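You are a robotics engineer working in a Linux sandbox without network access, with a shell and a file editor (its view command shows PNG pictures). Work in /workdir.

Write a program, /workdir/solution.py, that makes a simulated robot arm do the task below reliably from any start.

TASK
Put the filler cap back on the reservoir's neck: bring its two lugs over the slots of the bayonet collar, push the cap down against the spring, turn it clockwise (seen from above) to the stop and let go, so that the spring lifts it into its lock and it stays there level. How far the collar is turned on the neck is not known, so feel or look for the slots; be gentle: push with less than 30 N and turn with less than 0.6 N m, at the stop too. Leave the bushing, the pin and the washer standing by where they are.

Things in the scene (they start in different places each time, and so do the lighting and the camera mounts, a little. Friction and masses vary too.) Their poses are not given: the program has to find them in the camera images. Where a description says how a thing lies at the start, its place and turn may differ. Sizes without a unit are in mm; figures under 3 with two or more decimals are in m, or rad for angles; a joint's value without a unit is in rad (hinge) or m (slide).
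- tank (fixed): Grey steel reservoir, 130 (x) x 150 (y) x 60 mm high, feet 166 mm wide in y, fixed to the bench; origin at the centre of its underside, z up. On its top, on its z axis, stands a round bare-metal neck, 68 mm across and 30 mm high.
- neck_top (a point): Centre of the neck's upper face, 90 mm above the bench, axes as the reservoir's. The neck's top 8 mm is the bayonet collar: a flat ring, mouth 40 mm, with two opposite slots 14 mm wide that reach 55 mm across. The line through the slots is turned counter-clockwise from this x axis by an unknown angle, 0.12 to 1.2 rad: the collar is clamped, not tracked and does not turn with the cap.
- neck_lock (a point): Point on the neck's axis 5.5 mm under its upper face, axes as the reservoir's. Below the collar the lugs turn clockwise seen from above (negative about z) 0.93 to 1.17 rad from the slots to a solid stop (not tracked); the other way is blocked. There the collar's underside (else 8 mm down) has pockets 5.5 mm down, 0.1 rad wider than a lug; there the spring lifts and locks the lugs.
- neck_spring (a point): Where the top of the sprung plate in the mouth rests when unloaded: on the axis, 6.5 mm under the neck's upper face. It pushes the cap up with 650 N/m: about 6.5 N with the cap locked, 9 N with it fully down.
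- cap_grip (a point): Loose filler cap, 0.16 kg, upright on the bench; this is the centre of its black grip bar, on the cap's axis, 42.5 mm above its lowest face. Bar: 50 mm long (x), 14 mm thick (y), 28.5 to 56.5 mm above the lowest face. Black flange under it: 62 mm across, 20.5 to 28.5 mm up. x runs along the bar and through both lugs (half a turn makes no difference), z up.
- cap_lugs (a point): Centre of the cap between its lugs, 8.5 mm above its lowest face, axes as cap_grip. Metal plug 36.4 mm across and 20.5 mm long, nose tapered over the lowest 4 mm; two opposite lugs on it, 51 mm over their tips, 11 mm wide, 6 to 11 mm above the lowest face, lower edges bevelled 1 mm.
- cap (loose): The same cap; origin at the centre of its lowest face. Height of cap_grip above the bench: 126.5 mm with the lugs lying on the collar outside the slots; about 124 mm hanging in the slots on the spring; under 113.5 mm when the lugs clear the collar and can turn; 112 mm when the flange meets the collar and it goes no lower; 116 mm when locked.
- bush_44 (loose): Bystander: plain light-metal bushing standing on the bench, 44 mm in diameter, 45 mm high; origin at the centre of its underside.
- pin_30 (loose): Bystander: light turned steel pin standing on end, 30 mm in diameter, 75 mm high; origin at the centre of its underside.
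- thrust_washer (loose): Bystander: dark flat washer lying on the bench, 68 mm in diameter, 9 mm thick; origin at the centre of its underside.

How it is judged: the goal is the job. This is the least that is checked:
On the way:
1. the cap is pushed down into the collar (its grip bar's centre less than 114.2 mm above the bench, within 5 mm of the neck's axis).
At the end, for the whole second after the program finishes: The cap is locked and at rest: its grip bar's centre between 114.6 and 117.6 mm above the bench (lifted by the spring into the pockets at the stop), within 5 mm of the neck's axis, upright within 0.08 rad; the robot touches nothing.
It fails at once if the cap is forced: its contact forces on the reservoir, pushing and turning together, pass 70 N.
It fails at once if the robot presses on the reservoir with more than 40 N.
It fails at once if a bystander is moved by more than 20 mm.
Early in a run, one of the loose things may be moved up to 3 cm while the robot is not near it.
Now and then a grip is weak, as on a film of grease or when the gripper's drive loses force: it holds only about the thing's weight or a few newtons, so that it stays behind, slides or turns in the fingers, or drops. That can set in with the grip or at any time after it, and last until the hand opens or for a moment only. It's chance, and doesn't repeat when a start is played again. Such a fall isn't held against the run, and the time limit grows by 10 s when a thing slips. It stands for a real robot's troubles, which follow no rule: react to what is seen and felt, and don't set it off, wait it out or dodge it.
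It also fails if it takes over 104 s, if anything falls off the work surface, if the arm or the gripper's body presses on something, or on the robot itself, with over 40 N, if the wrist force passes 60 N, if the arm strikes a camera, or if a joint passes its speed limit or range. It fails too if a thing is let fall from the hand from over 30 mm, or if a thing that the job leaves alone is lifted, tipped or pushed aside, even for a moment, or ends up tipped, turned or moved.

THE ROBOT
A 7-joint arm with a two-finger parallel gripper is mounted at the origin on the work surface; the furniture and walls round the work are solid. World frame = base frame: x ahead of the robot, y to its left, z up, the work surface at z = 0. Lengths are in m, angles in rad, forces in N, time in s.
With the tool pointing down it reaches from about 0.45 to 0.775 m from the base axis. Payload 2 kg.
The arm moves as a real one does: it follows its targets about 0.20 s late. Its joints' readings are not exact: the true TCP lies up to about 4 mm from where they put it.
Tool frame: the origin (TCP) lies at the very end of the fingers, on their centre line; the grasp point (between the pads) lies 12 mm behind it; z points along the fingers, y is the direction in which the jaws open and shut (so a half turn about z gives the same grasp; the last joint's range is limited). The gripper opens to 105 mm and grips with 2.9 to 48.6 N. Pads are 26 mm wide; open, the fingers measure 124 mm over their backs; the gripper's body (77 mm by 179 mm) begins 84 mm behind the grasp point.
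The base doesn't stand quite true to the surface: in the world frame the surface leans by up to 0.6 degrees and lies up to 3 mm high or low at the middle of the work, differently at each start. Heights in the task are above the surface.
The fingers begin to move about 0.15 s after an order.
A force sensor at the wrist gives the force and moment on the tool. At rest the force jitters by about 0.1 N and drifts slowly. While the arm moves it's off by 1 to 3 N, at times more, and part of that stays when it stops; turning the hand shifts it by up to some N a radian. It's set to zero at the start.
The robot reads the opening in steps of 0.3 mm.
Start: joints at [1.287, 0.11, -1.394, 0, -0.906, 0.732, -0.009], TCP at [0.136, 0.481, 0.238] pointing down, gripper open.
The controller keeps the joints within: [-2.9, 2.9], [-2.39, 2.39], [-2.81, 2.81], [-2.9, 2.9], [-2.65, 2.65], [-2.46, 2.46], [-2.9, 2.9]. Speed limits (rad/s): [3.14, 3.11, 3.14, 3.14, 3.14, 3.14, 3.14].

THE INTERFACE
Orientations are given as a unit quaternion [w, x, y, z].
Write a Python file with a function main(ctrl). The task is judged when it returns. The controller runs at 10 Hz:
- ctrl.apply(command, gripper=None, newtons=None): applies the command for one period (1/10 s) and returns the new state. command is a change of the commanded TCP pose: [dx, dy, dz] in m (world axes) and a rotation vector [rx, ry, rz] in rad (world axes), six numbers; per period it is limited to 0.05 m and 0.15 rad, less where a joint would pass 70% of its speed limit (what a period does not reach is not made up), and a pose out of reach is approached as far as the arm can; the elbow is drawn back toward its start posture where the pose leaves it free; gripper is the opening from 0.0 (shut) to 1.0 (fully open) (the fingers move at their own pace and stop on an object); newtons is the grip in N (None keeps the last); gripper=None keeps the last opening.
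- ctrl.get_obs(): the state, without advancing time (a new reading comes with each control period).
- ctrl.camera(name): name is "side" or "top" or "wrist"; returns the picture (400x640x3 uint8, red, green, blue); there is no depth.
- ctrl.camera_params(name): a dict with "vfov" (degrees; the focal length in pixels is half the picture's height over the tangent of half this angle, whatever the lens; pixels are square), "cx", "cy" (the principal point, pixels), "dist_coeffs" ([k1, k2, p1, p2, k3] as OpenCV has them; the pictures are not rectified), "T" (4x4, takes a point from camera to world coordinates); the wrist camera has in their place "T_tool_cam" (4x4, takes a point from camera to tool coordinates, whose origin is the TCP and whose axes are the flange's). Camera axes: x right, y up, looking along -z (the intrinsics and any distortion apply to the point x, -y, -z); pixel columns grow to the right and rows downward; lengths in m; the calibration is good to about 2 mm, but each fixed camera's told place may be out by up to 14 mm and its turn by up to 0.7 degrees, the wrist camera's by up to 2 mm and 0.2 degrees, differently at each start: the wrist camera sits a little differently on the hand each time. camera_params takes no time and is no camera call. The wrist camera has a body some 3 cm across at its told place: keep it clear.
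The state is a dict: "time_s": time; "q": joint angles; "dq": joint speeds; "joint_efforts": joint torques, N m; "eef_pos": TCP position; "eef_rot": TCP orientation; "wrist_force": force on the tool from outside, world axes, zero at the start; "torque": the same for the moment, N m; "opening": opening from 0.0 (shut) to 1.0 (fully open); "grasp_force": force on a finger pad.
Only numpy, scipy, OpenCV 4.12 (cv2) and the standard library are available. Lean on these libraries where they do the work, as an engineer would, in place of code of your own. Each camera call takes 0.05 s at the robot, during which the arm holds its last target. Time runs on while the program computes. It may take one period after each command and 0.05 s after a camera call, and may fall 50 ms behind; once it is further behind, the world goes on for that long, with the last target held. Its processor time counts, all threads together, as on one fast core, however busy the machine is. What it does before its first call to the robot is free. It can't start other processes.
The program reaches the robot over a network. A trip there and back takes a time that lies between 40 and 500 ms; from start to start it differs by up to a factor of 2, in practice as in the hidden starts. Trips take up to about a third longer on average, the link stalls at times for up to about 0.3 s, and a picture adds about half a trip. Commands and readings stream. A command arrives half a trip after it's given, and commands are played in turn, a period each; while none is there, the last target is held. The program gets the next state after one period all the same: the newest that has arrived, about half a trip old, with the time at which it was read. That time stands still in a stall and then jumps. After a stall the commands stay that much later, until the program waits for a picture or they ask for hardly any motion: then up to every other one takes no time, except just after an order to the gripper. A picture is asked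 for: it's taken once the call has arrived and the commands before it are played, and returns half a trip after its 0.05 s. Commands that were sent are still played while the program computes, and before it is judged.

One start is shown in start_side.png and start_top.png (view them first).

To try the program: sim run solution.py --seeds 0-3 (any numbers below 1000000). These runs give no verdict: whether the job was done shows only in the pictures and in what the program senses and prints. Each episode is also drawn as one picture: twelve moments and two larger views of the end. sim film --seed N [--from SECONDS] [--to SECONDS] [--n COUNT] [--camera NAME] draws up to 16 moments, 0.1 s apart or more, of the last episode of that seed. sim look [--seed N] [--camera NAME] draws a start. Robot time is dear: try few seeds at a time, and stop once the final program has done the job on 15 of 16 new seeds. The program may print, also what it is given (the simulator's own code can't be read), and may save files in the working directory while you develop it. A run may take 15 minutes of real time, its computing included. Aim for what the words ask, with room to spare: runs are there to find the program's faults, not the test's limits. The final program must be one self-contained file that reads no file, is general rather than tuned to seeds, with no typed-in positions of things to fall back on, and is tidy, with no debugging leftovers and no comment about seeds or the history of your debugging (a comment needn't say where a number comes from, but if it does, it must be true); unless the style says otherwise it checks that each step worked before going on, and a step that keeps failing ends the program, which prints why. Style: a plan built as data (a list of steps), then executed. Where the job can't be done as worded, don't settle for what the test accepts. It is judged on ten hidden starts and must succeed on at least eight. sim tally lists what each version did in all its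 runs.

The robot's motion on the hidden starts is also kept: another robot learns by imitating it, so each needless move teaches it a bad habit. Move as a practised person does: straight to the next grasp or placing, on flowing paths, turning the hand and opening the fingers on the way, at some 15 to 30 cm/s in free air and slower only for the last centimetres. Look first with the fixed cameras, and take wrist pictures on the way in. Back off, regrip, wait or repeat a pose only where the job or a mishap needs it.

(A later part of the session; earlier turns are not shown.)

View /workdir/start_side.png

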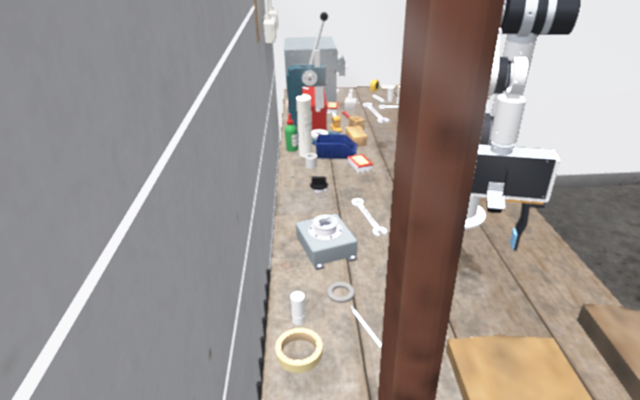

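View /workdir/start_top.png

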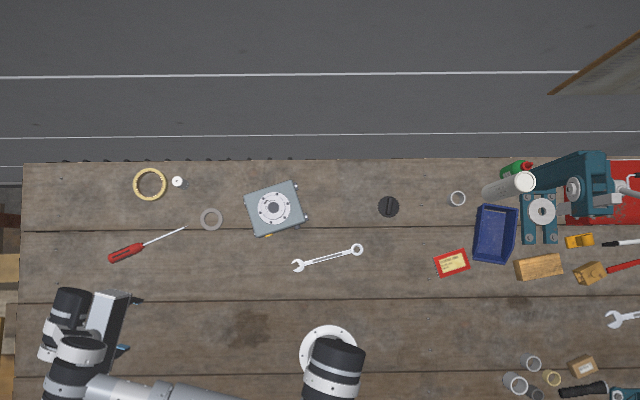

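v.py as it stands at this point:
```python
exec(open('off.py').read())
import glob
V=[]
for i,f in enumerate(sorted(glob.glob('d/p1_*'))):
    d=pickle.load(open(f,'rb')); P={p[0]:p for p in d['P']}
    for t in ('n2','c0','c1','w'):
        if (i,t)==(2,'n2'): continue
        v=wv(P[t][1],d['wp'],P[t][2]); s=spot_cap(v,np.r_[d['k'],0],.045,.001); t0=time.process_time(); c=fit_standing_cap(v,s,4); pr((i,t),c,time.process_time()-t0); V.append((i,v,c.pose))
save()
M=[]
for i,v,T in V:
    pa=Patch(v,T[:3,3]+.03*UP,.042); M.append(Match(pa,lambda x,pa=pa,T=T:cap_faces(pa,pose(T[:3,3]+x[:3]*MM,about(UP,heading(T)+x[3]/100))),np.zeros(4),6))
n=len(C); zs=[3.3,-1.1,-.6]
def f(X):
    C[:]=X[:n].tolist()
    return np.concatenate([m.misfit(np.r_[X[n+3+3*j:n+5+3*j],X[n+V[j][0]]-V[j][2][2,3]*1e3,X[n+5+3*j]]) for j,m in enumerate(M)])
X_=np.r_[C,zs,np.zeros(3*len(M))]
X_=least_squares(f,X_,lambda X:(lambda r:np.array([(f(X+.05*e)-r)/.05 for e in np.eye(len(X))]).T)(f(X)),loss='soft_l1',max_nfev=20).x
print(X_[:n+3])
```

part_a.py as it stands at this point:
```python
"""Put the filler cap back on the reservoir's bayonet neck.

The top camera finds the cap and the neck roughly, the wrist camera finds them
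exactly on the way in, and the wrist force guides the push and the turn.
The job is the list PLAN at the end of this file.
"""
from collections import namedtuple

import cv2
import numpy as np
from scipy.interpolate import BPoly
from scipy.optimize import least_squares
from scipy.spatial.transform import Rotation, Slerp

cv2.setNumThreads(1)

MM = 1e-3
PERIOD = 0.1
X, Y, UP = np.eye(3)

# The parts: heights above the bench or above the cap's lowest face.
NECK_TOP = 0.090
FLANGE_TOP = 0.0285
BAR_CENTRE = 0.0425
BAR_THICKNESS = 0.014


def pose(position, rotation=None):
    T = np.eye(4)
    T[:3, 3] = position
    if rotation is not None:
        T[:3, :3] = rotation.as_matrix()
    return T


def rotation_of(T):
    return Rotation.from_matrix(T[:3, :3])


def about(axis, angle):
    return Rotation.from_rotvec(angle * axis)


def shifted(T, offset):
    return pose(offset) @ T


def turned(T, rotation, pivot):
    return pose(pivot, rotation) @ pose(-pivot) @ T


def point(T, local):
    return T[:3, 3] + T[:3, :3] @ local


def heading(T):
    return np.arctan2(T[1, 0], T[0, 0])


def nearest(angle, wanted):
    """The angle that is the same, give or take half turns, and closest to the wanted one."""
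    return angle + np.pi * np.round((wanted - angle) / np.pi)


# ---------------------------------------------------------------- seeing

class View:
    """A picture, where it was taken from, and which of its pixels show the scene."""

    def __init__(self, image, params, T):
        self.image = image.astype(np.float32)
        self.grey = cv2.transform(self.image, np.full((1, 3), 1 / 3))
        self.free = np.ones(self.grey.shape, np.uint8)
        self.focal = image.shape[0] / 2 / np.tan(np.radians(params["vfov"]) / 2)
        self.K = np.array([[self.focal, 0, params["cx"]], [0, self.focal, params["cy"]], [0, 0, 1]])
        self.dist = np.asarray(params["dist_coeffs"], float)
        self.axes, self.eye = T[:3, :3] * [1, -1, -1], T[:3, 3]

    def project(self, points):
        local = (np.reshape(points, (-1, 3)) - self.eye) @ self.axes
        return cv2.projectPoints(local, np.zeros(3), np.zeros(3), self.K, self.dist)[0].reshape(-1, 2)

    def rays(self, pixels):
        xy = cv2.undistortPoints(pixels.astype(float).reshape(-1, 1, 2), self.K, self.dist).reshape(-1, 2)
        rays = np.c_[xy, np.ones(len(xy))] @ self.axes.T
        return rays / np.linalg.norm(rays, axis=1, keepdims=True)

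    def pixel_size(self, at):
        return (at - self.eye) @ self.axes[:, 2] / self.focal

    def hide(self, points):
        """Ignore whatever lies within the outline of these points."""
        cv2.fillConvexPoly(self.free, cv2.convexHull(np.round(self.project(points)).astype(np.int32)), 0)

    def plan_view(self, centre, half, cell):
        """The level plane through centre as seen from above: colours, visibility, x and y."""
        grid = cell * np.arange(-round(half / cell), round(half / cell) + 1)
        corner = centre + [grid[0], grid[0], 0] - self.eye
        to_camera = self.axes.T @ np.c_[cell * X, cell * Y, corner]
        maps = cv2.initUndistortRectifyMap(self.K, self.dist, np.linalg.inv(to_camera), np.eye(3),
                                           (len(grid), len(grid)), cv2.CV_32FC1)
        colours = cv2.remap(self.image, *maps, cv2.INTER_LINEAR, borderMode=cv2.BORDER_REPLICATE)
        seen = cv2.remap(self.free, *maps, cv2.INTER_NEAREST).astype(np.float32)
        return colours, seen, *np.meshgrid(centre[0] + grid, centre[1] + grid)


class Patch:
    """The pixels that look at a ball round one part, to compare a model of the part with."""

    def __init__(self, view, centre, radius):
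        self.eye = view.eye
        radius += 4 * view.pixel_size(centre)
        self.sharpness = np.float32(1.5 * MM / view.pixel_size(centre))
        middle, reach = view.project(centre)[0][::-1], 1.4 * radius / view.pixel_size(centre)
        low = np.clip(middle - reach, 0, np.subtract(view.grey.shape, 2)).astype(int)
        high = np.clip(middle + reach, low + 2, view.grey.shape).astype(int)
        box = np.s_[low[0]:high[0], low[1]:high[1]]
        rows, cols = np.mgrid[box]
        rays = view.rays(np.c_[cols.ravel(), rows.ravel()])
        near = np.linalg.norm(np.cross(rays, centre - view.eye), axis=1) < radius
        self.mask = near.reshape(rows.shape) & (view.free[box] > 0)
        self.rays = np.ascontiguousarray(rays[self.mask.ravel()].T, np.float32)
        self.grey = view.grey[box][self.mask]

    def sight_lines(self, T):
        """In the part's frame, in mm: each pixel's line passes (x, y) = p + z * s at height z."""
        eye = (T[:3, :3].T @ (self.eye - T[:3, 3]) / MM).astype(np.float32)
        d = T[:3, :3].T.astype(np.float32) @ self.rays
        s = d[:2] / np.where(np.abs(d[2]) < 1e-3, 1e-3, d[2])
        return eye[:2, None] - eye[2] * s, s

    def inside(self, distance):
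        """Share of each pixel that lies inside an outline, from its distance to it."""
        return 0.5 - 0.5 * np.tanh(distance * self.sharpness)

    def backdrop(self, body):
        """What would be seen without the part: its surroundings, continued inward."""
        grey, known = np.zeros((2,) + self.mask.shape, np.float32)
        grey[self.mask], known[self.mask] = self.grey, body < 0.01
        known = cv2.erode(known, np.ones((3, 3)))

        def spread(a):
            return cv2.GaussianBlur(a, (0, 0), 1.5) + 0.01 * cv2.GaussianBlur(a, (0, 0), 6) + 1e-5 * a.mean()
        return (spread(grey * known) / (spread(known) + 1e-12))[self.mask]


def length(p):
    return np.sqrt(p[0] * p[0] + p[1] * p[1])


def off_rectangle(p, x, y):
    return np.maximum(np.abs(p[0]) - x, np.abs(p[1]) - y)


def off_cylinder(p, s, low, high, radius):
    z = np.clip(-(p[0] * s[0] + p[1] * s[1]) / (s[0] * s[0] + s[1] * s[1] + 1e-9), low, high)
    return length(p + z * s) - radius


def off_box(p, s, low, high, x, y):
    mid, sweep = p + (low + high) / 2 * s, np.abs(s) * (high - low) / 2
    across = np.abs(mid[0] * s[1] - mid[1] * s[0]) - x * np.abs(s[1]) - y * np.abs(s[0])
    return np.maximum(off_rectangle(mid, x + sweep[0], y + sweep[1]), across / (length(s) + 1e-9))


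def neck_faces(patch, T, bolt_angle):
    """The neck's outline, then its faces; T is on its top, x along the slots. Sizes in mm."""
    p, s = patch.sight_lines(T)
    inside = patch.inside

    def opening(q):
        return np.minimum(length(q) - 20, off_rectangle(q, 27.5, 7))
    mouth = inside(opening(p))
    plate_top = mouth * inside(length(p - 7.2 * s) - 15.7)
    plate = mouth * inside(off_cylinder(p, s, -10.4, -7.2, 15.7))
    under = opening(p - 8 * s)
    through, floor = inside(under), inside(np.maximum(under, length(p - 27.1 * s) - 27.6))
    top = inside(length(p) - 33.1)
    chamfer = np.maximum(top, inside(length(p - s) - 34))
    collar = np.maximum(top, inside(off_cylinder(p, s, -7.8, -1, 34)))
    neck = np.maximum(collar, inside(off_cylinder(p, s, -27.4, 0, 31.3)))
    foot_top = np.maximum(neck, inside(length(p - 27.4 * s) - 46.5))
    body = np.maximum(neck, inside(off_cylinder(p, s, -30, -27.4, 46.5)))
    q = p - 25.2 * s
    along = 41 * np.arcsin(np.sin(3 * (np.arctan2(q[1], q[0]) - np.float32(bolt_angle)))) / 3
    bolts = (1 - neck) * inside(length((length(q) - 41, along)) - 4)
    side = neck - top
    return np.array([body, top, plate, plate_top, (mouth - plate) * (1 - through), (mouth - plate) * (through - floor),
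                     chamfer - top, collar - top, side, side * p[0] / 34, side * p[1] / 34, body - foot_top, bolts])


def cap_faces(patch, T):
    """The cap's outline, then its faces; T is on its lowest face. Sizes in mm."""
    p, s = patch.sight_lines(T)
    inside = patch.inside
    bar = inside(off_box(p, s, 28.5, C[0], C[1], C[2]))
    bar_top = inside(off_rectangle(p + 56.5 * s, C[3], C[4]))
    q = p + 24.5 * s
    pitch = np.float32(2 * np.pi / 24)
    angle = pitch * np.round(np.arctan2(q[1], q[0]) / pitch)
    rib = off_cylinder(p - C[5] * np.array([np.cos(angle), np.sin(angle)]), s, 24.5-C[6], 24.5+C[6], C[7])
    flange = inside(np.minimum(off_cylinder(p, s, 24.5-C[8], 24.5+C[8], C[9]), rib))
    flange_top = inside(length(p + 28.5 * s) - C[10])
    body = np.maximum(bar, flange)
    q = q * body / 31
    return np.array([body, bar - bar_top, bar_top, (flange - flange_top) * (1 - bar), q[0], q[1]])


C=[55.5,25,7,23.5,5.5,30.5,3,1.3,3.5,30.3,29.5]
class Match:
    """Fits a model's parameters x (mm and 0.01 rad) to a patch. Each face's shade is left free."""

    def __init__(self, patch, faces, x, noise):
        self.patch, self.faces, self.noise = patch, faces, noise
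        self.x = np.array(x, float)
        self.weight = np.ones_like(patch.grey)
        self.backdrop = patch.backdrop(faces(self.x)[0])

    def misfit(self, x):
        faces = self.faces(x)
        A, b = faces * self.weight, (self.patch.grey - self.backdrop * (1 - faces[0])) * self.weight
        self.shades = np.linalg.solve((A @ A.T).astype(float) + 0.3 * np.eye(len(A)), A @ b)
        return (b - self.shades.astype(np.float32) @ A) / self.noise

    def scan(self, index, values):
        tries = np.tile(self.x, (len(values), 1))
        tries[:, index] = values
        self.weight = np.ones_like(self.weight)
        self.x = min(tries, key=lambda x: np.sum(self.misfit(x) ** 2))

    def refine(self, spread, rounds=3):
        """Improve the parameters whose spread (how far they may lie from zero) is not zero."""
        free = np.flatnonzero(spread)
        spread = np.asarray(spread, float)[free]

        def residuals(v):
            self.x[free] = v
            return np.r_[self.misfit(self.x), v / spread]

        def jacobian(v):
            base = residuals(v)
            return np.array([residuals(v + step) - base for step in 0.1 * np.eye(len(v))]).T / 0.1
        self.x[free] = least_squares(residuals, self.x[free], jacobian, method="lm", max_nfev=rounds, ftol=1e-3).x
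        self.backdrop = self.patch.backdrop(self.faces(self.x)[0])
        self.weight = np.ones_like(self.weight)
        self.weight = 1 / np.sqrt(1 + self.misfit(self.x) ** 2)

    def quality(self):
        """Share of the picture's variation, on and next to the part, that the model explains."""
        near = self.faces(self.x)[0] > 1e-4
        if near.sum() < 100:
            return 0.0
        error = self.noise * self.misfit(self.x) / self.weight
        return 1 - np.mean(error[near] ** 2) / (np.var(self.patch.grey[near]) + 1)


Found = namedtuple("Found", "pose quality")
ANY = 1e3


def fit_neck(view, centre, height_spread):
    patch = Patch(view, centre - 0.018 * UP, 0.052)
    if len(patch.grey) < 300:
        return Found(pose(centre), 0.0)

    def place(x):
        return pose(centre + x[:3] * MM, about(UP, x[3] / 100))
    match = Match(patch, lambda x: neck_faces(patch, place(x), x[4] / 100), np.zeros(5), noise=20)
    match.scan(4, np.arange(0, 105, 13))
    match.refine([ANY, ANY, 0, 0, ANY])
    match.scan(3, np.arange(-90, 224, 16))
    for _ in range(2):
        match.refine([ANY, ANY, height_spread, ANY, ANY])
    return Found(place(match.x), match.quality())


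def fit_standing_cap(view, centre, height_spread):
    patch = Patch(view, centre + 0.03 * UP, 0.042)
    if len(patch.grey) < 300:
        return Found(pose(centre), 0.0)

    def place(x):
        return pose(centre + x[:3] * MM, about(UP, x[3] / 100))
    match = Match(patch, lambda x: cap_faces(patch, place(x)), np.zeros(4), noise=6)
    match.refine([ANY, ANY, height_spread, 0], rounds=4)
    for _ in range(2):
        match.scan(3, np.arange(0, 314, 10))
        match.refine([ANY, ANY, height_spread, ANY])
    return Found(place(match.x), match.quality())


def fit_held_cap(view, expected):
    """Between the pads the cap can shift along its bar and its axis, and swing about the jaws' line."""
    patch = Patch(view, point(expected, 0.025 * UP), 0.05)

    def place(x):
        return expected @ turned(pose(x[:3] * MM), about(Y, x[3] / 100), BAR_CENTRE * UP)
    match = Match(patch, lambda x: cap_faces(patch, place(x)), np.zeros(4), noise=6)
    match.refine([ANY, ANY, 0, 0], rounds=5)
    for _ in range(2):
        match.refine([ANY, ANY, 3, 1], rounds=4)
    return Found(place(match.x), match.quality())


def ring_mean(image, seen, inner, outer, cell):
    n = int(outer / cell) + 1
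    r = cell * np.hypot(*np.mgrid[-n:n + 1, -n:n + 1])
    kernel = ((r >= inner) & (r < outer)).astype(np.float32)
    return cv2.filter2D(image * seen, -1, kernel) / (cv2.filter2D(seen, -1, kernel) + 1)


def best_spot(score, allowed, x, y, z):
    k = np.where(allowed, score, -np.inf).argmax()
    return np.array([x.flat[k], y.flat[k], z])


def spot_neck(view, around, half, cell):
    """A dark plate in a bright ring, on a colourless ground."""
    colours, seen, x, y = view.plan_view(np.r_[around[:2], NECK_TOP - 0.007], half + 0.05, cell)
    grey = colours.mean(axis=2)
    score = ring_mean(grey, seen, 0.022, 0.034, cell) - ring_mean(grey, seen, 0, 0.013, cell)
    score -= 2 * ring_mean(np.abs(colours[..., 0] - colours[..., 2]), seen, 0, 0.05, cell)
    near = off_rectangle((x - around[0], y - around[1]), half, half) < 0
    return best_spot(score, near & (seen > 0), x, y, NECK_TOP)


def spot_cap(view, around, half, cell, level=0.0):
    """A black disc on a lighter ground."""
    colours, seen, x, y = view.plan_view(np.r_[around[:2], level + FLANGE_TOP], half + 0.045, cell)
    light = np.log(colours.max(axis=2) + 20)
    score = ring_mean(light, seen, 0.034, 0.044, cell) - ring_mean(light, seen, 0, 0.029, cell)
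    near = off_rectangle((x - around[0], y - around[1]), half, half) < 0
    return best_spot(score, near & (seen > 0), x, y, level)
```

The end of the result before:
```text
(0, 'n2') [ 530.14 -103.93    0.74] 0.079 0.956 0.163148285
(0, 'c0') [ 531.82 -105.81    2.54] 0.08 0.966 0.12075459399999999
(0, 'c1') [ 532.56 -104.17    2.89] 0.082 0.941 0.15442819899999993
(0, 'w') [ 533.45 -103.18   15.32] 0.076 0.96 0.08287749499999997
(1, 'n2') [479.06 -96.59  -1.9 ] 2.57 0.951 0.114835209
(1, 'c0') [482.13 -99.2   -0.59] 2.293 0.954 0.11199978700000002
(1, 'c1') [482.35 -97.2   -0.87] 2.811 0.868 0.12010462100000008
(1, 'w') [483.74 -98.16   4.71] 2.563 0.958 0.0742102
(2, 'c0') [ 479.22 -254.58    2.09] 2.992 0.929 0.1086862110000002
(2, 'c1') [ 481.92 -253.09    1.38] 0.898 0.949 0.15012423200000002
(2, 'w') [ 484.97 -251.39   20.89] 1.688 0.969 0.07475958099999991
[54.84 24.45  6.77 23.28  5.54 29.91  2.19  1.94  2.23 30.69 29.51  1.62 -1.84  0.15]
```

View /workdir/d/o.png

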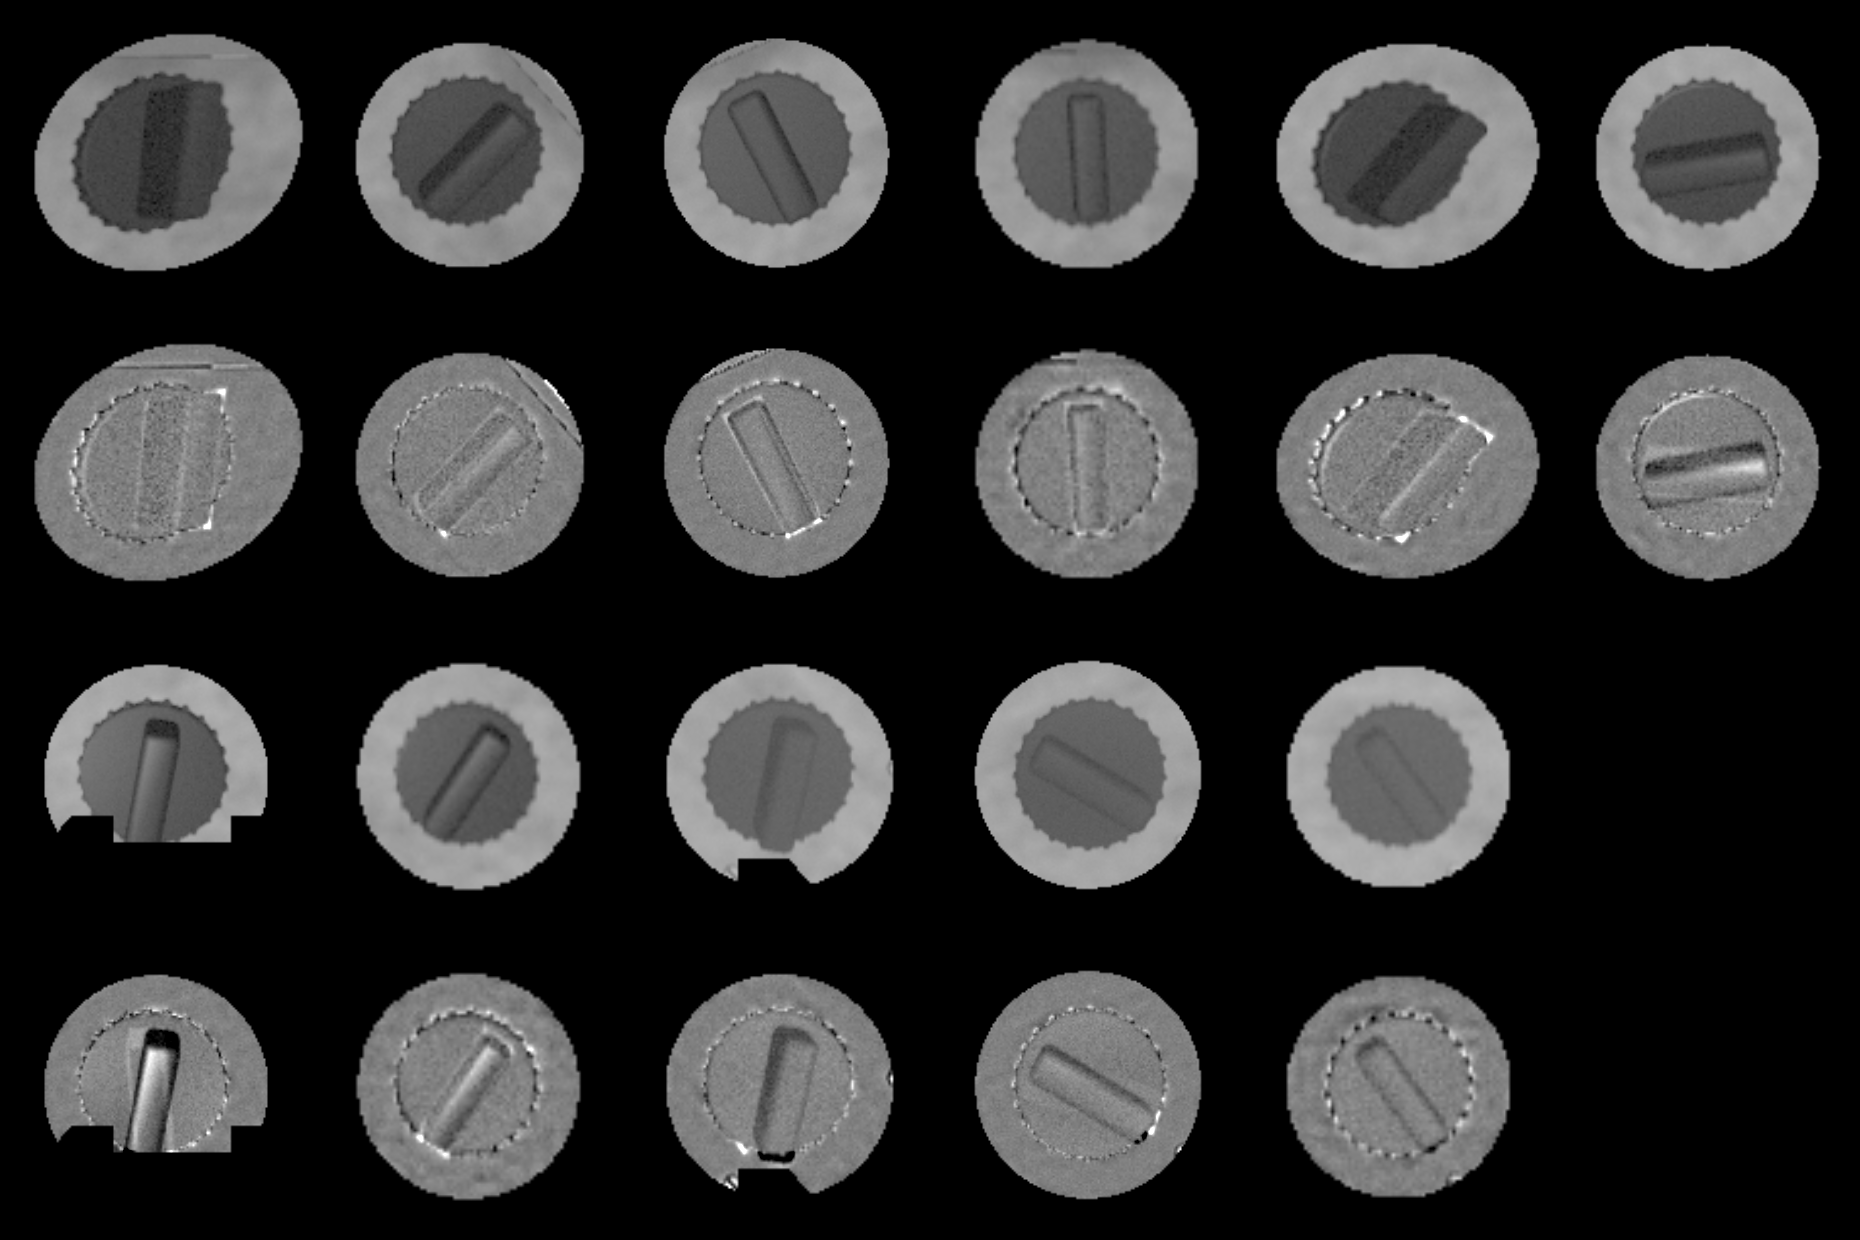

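```bash
cd /workdir; python - <<'E'
s=open('part_a.py').read()
s=s.replace("C=[55.5,25,7,23.5,5.5,30.5,3,1.3,3.5,30.3,29.5]","C=[54.84,24.45,6.77,23.28,5.54,29.91,2.19,1.94,2.23,30.69,29.51]")
s=s.replace('''    match.refine([ANY, ANY, height_spread, 0], rounds=4)
    for _ in range(2):
        match.scan(3, np.arange(0, 314, 10))
        match.refine([ANY, ANY, height_spread, ANY])
''','''    match.refine([ANY, ANY, 0, 0])
    match.scan(3, np.arange(6) / 6 * 100 * RIB_PITCH)
    for _ in range(2):
        match.refine([ANY, ANY, height_spread, ANY])
        match.scan(3, match.x[3] + np.arange(12) * 100 * RIB_PITCH)
    match.refine([ANY, ANY, height_spread, ANY])
''')
s=s.replace("    pitch = np.float32(2 * np.pi / 24)\n","").replace("pitch * np.round(np.arctan2(q[1], q[0]) / pitch)","RIB_PITCH * np.round(np.arctan2(q[1], q[0]) / RIB_PITCH)").replace("BAR_THICKNESS = 0.014\n","BAR_THICKNESS = 0.014\nRIB_PITCH = 2 * np.pi / 24\n")
s=s.replace('''        self.backdrop = self.patch.backdrop(self.faces(self.x)[0])
        self.weight = np.ones_like(self.weight)
''','''        self.focus()
        self.backdrop = self.patch.backdrop(self.faces(self.x)[0])
        self.weight = np.ones_like(self.weight)
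''')
s=s.replace('''    def quality(self):''','''    def focus(self):
        """Make the model's edges about as sharp as the picture's."""
        def cost(sharpness):
            self.patch.sharpness = sharpness
            return np.sum(self.misfit(self.x) ** 2)
        self.patch.sharpness = min(self.patch.sharpness * np.float32([0.8, 1, 1.25]), key=cost)

    def quality(self):''')
open('part_a.py','w').write(s)
E
OMP_NUM_THREADS=1 python v.py
```

View /workdir/d/o.png

```text
(0, 'n2') [ 530.11 -103.62    1.66] 0.074 0.965 0.12992767800000005
(0, 'c0') [ 531.73 -106.21    1.44] 0.077 0.974 0.15974565299999988
(0, 'c1') [ 532.29 -104.06    1.9 ] 0.075 0.97 0.13850710600000005
(0, 'w') [ 532.22 -103.78    0.34] 0.075 0.976 0.0763615929999999
(1, 'n2') [479.08 -96.72  -1.78] 2.55 0.975 0.1067100729999999
(1, 'c0') [481.82 -99.54  -2.17] 2.553 0.977 0.119243977
(1, 'c1') [481.95 -96.98  -2.35] 2.55 0.957 0.1252820910000001
(1, 'w') [482.   -97.88  -3.12] 2.55 0.974 0.07741951300000016
(2, 'c0') [ 479.02 -255.26    0.03] 0.636 0.977 0.12438391200000032
(2, 'c1') [ 481.44 -253.12   -0.66] 0.635 0.981 0.13578801900000004
(2, 'w') [ 480.75 -252.83   -0.19] 0.636 0.985 0.0955268010000001
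[54.95 24.48  6.73 23.49  5.53 29.96  2.22  1.94  2.21 30.75 29.54  1.17 -2.43 -0.58]
```

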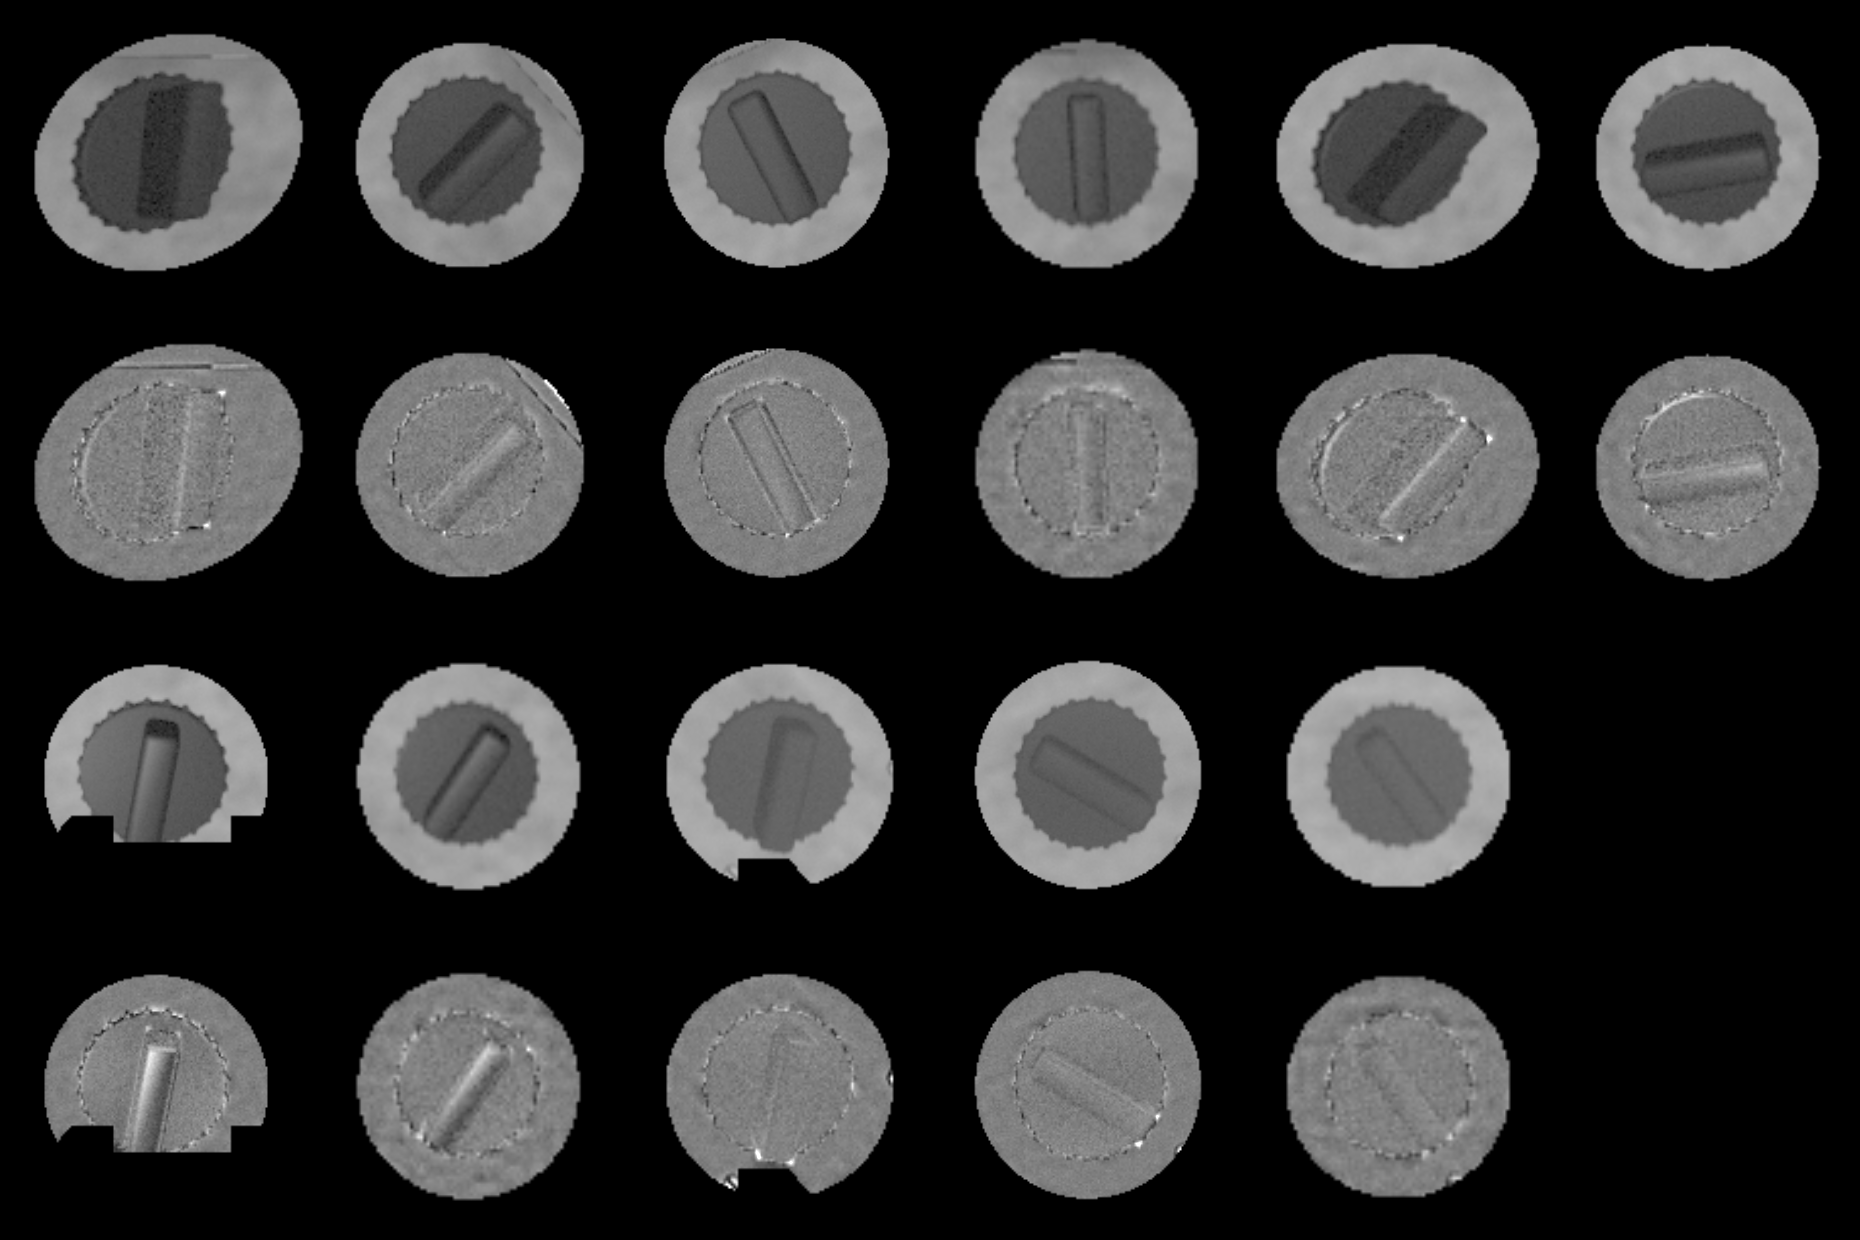

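```bash
cd /workdir; python - <<'E'
s=open('part_a.py').read()
C=[55,24.5,6.7,23.5,5.5,30,2.2,1.9,2.2,30.75,29.5]
s=s.replace("C=[54.84,24.45,6.77,23.28,5.54,29.91,2.19,1.94,2.23,30.69,29.51]\n","")
s=s.replace("24.5-C[6], 24.5+C[6]","22.3, 26.7").replace("24.5-C[8], 24.5+C[8]","22.3, 26.7")
for i in range(10,-1,-1): s=s.replace("C[%d]"%i,str(C[i]))
open('part_a.py','w').write(s)
E
cat > v.py <<'E'
exec(open('off.py').read())
import glob
d=pickle.load(open('d/r_219063741.pkl','rb')); P=d['P']
W=np.array([.5,0,0])
v=wv(*P[1][1:4]); s=spot_cap(v,np.array([.448,-.223,0]),.05,.001); print(s*1e3); pr('c',fit_standing_cap(v,s,4))
for z in (0.005,.009,.015):
  G=pose((FLANGE_TOP+z)*UP,about(Y,np.pi))
  for k in (2,3):
    v=wv(*P[k][1:4]); t0=time.process_time();h=fit_held_cap(v,tool(P[k][3])@np.linalg.inv(G)); G2=np.linalg.inv(h.pose)@tool(P[k][3]);print(G2[:3,3]*1e3,G2[2,0],h.quality,time.process_time()-t0)
v=wv(*P[4][1:4]);pr('c',fit_standing_cap(v,np.array([.451,.0865,.075]),10))
save()
for f in sorted(glob.glob('d/p0*')):
    d=pickle.load(open(f,'rb')); t0=time.process_time(); top=View(d['top'],d['top_p'],d['top_p']['T'])
    pr('n',fit_neck(top,spot_neck(top,W,.3,.002),0));pr('   c',fit_standing_cap(top,spot_cap(top,W,.3,.002),0),time.process_time()-t0)
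E
OMP_NUM_THREADS=1 python v.py
```

View /workdir/d/o.png

```text
[ 478. -254.    0.]
c [ 479.09 -255.24   -0.84] 0.638 0.976
[ 2.03 -2.42 35.64] -0.028733319336711017 0.970053 0.137331953
[-1.6  -2.2  31.59] 0.016831838977126763 0.89690137 0.126163433
[-0.9  -1.81 33.22] -0.011600526880530685 0.85341156 0.13656856400000006
[-1.51 -2.26 33.18] 0.02959157793495988 0.9233311 0.12009840999999999
[-0.39 -1.81 36.94] 0.0032965760955554696 0.87924516 0.12234066500000007
[-1.11 -2.2  35.31] 0.028820967674972896 0.9234316 0.12298436499999998
c [453.01  87.25  70.88] 0.119 0.959
n [430.58  95.12  90.  ] 0.871 0.924
   c [535.45 -85.76   0.  ] 0.087 0.956 0.4825510479999999
n [482.38  32.15  90.  ] 0.959 0.936
   c [ 486.84 -146.35    0.  ] 0.497 0.884 0.49516648399999985
n [441.45 105.15  90.  ] 1.011 0.93
   c [ 447.7  -222.95    0.  ] 0.653 0.969 0.4881774590000001
n [456.92 105.23  90.  ] 1.048 0.883
   c [ 477.98 -103.33    0.  ] 2.575 0.972 0.4974841219999999
n [462.92 100.94  90.  ] 0.978 0.879
   c [ 516.84 -104.34    0.  ] 2.112 0.874 0.47879745699999976
n [412.27 143.69  90.  ] 0.803 0.926
   c [463.69 -76.41   0.  ] 1.43 0.946 0.4924488
n [445.82 125.36  90.  ] 0.84 0.936
   c [413.52 -80.4    0.  ] 0.488 0.901 0.4958942259999999
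n [469.86 182.95  90.  ] 0.828 0.916
   c [439.63 -36.81   0.  ] 1.973 0.878 0.47836822499999965
```

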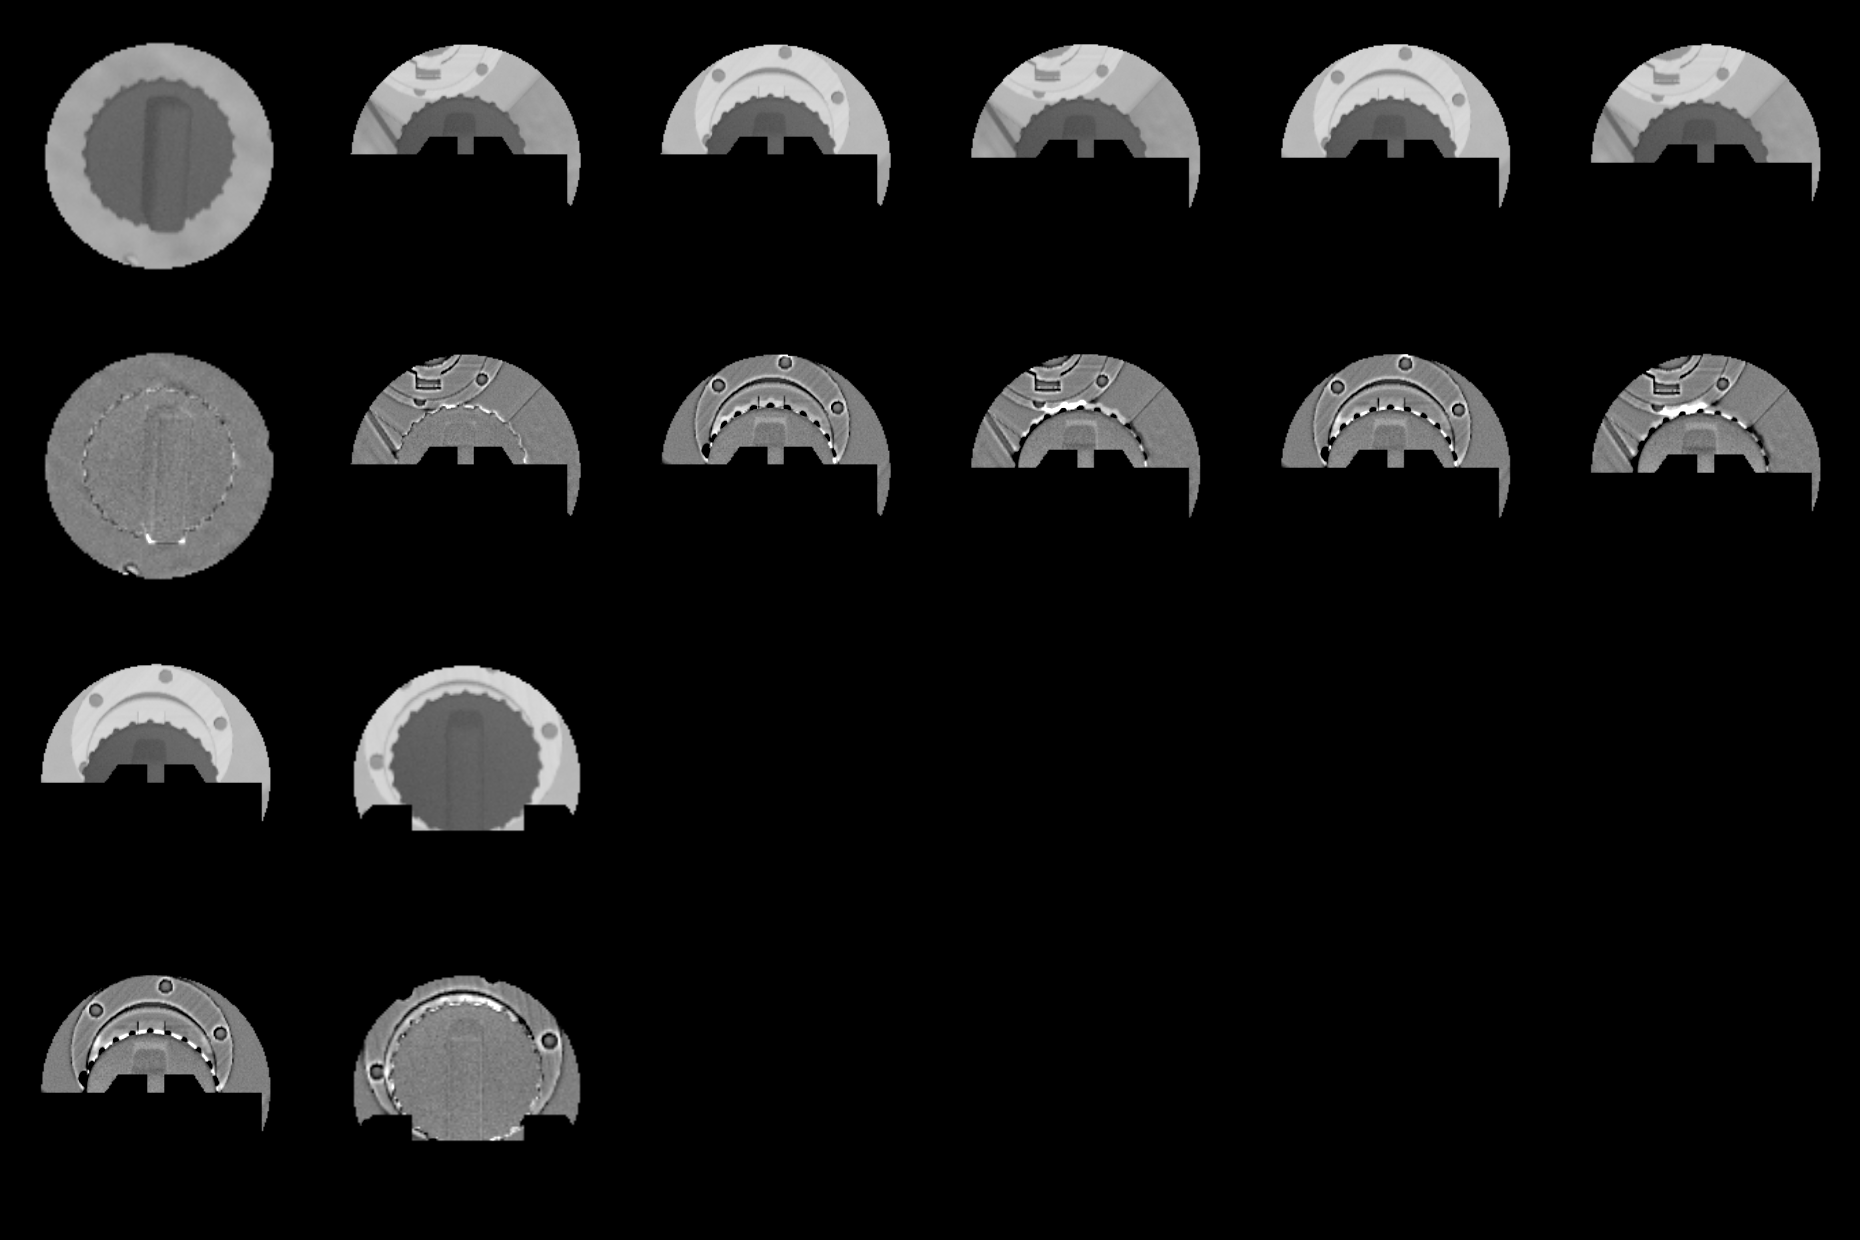

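```bash
cd /workdir; cat > v2.py <<'E'
exec(open('off.py').read())
import glob
W=np.array([.5,0,0]); out=[]
for f in sorted(glob.glob('d/p0*')):
    d=pickle.load(open(f,'rb')); top=View(d['top'],d['top_p'],d['top_p']['T'])
    n=fit_neck(top,spot_neck(top,W,.3,.002),0)
    c=top.plan_view(n.pose[:3,3],.055,.00025)[0].mean(2).T[::-1,::-1]; out.append(((c-np.percentile(c,90))*3+220).clip(0,255).astype('u1'))
cv2.imwrite('d/o2.png',np.vstack([np.hstack(out[:4]),np.hstack(out[4:])])); save()
E
python v2.py
```

View /workdir/d/o2.png

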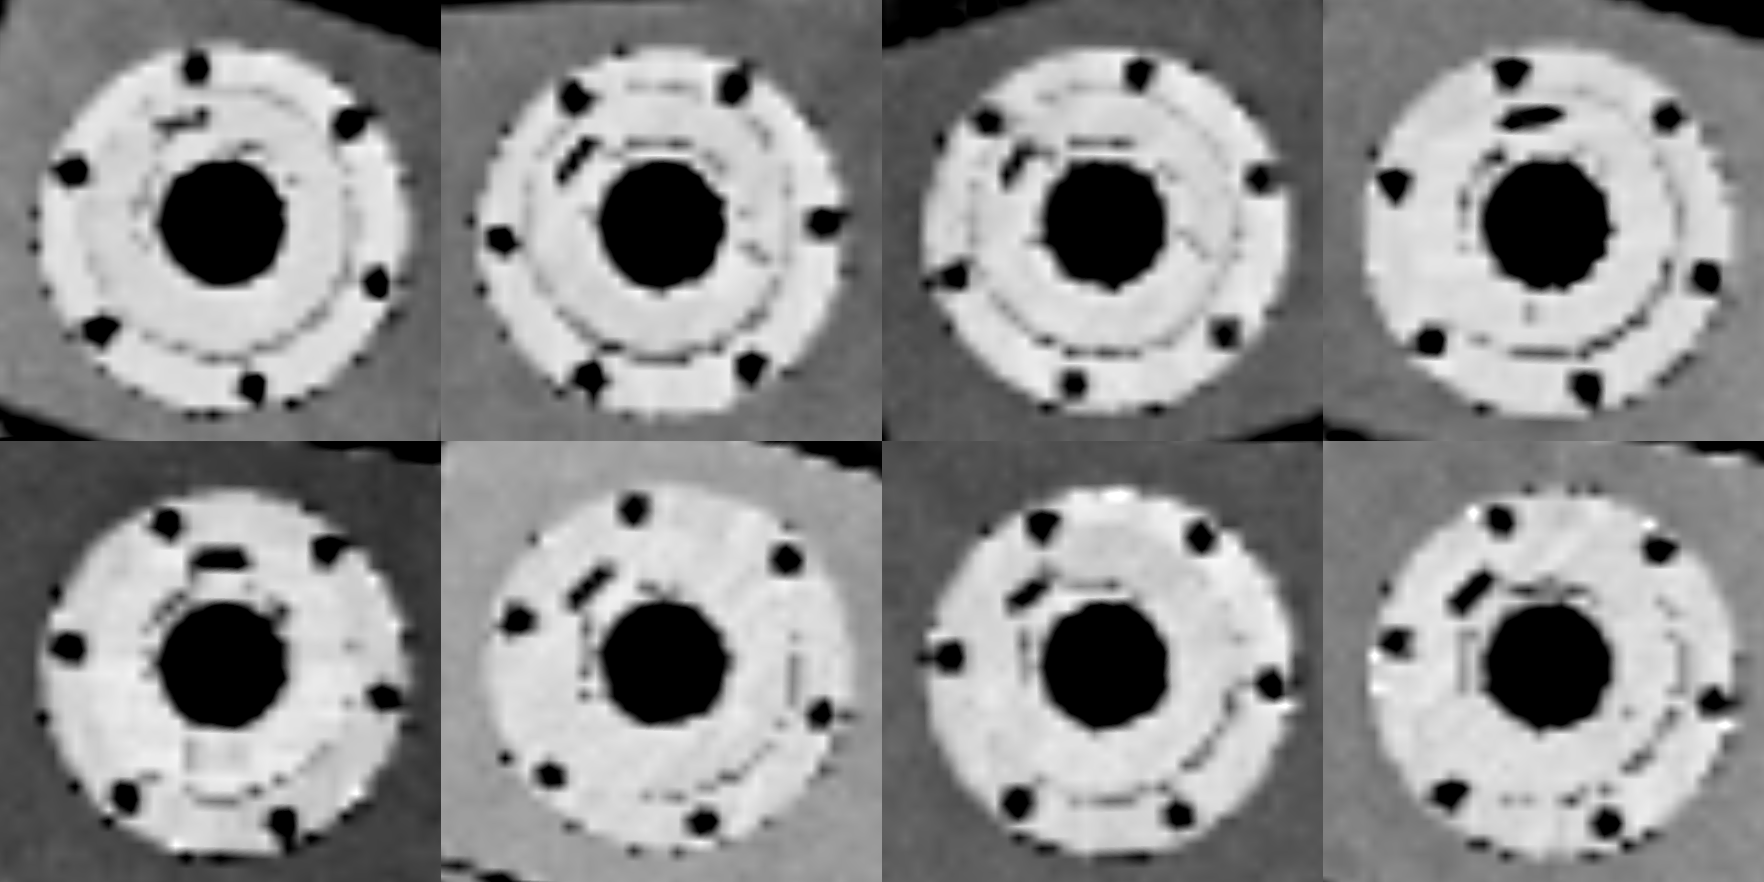

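```bash
cd /workdir; python - <<'E'
s=open('part_a.py').read()
a=s.index('    mouth = inside(opening(p))'); b=s.index('    top = inside(length(p) - 33.1)')
s=s[:a]+'''    at_top = opening(p)
    at_underside = np.maximum(at_top, opening(p - 8 * s))
    at_floor = np.maximum(at_underside, length(p - 27.1 * s) - 27.6)
    plate_top = inside(np.maximum(at_top, length(p - 7.2 * s) - 15.7))
    plate = inside(np.maximum(at_top, off_cylinder(p, s, -10.4, -7.2, 15.7)))
    through = inside(at_underside)
    slot_walls, bore_walls = (inside(at_top) - through) * (1 - plate), (through - inside(at_floor)) * (1 - plate)
'''+s[b:]
s=s.replace("(mouth - plate) * (1 - through), (mouth - plate) * (through - floor),\n                     chamfer - top, collar - top, side,","slot_walls, bore_walls, chamfer - top, collar - top,\n                     side,")
s=s.replace('''    def backdrop(self, body):
        """What would be seen without the part: its surroundings, continued inward."""''','''    def backdrop(self, body, darkest):
        """What would be seen without the part: its surroundings, continued inward."""''')
s=s.replace("self.grey, body < 0.01","self.grey, (body < 0.02) & (self.grey > darkest)")
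s=s.replace('''    def __init__(self, patch, faces, x, noise):
        self.patch, self.faces, self.noise = patch, faces, noise
        self.x = np.array(x, float)
        self.weight = np.ones_like(patch.grey)
        self.backdrop = patch.backdrop(faces(self.x)[0])
''','''    def __init__(self, patch, faces, count, noise, black=False):
        self.patch, self.faces, self.noise = patch, faces, noise
        self.x = np.zeros(count)
        self.weight = np.ones_like(patch.grey)
        self.darkest = 1.35 * np.percentile(patch.grey, 12) + 8 if black else 0
        self.backdrop = patch.backdrop(faces(self.x)[0], self.darkest)
''')
s=s.replace("self.patch.backdrop(self.faces(self.x)[0])","self.patch.backdrop(self.faces(self.x)[0], self.darkest)")
s=s.replace("np.zeros(5), noise=20","5, noise=20").replace("np.zeros(4), noise=6","4, noise=6, black=True")
a=s.index('    match.refine([ANY, ANY, 0, 0], rounds=5)'); b=s.index('def ring_mean')
s=s[:a]+'''    match.scan(0, np.arange(-15, 16, 2.5))
    match.scan(1, np.arange(-3, 4))
    for _ in range(2):
        match.refine([ANY, ANY, ANY, 0], rounds=4)
    level = Found(place(match.x), match.quality())
    match.refine([ANY, ANY, ANY, ANY], rounds=4)
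    return Found(place(match.x), match.quality()) if abs(match.x[3]) > 6 else level


'''+s[b:]
open('part_a.py','w').write(s)
E
OMP_NUM_THREADS=1 python v.py
```

```text
[ 478. -254.    0.]
c [ 479.09 -255.24   -0.87] 0.638 0.976
[-1.66 -1.81 27.11] -1.2259534478783548e-16 0.8280932 0.12454293999999999
[-2.65 -2.19 27.51] -1.229765815516886e-16 0.9120729 0.12699757099999998
[-2.82 -2.15 27.54] -1.2259534478783548e-16 0.8890576 0.11918525099999999
[-2.47 -2.28 29.3 ] -1.229765815516886e-16 0.92948955 0.1365469720000001
[-3.12 -2.05 24.44] -1.2259534478783548e-16 0.86106795 0.13608056000000013
[-2.22 -2.38 29.45] -1.229765815516886e-16 0.9177877 0.13363883600000004
c [453.03  87.26  70.96] 0.119 0.963
n [430.58  95.12  90.  ] 0.944 0.924
   c [535.59 -85.75   0.  ] 0.089 0.967 0.5559802469999999
n [482.37  32.13  90.  ] 0.982 0.939
   c [ 486.8  -146.39    0.  ] 0.496 0.892 0.5060265629999998
n [441.43 105.11  90.  ] 1.043 0.932
   c [ 447.7  -222.94    0.  ] 0.653 0.97 0.490002289
n [456.93 105.23  90.  ] 1.056 0.884
   c [ 478.   -103.33    0.  ] 2.575 0.974 0.48280855700000025
n [462.92 100.94  90.  ] 0.993 0.879
   c [ 516.89 -104.36    0.  ] 2.11 0.874 0.5007939920000002
n [412.27 143.69  90.  ] 0.762 0.934
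   c [463.69 -76.4    0.  ] 1.429 0.946 0.49101180899999974
n [445.8  125.34  90.  ] 0.823 0.939
   c [413.4  -80.45   0.  ] 0.49 0.891 0.48265869599999967
n [469.78 182.91  90.  ] 0.813 0.919
   c [439.65 -36.84   0.  ] 1.967 0.85 0.49443727200000076
```

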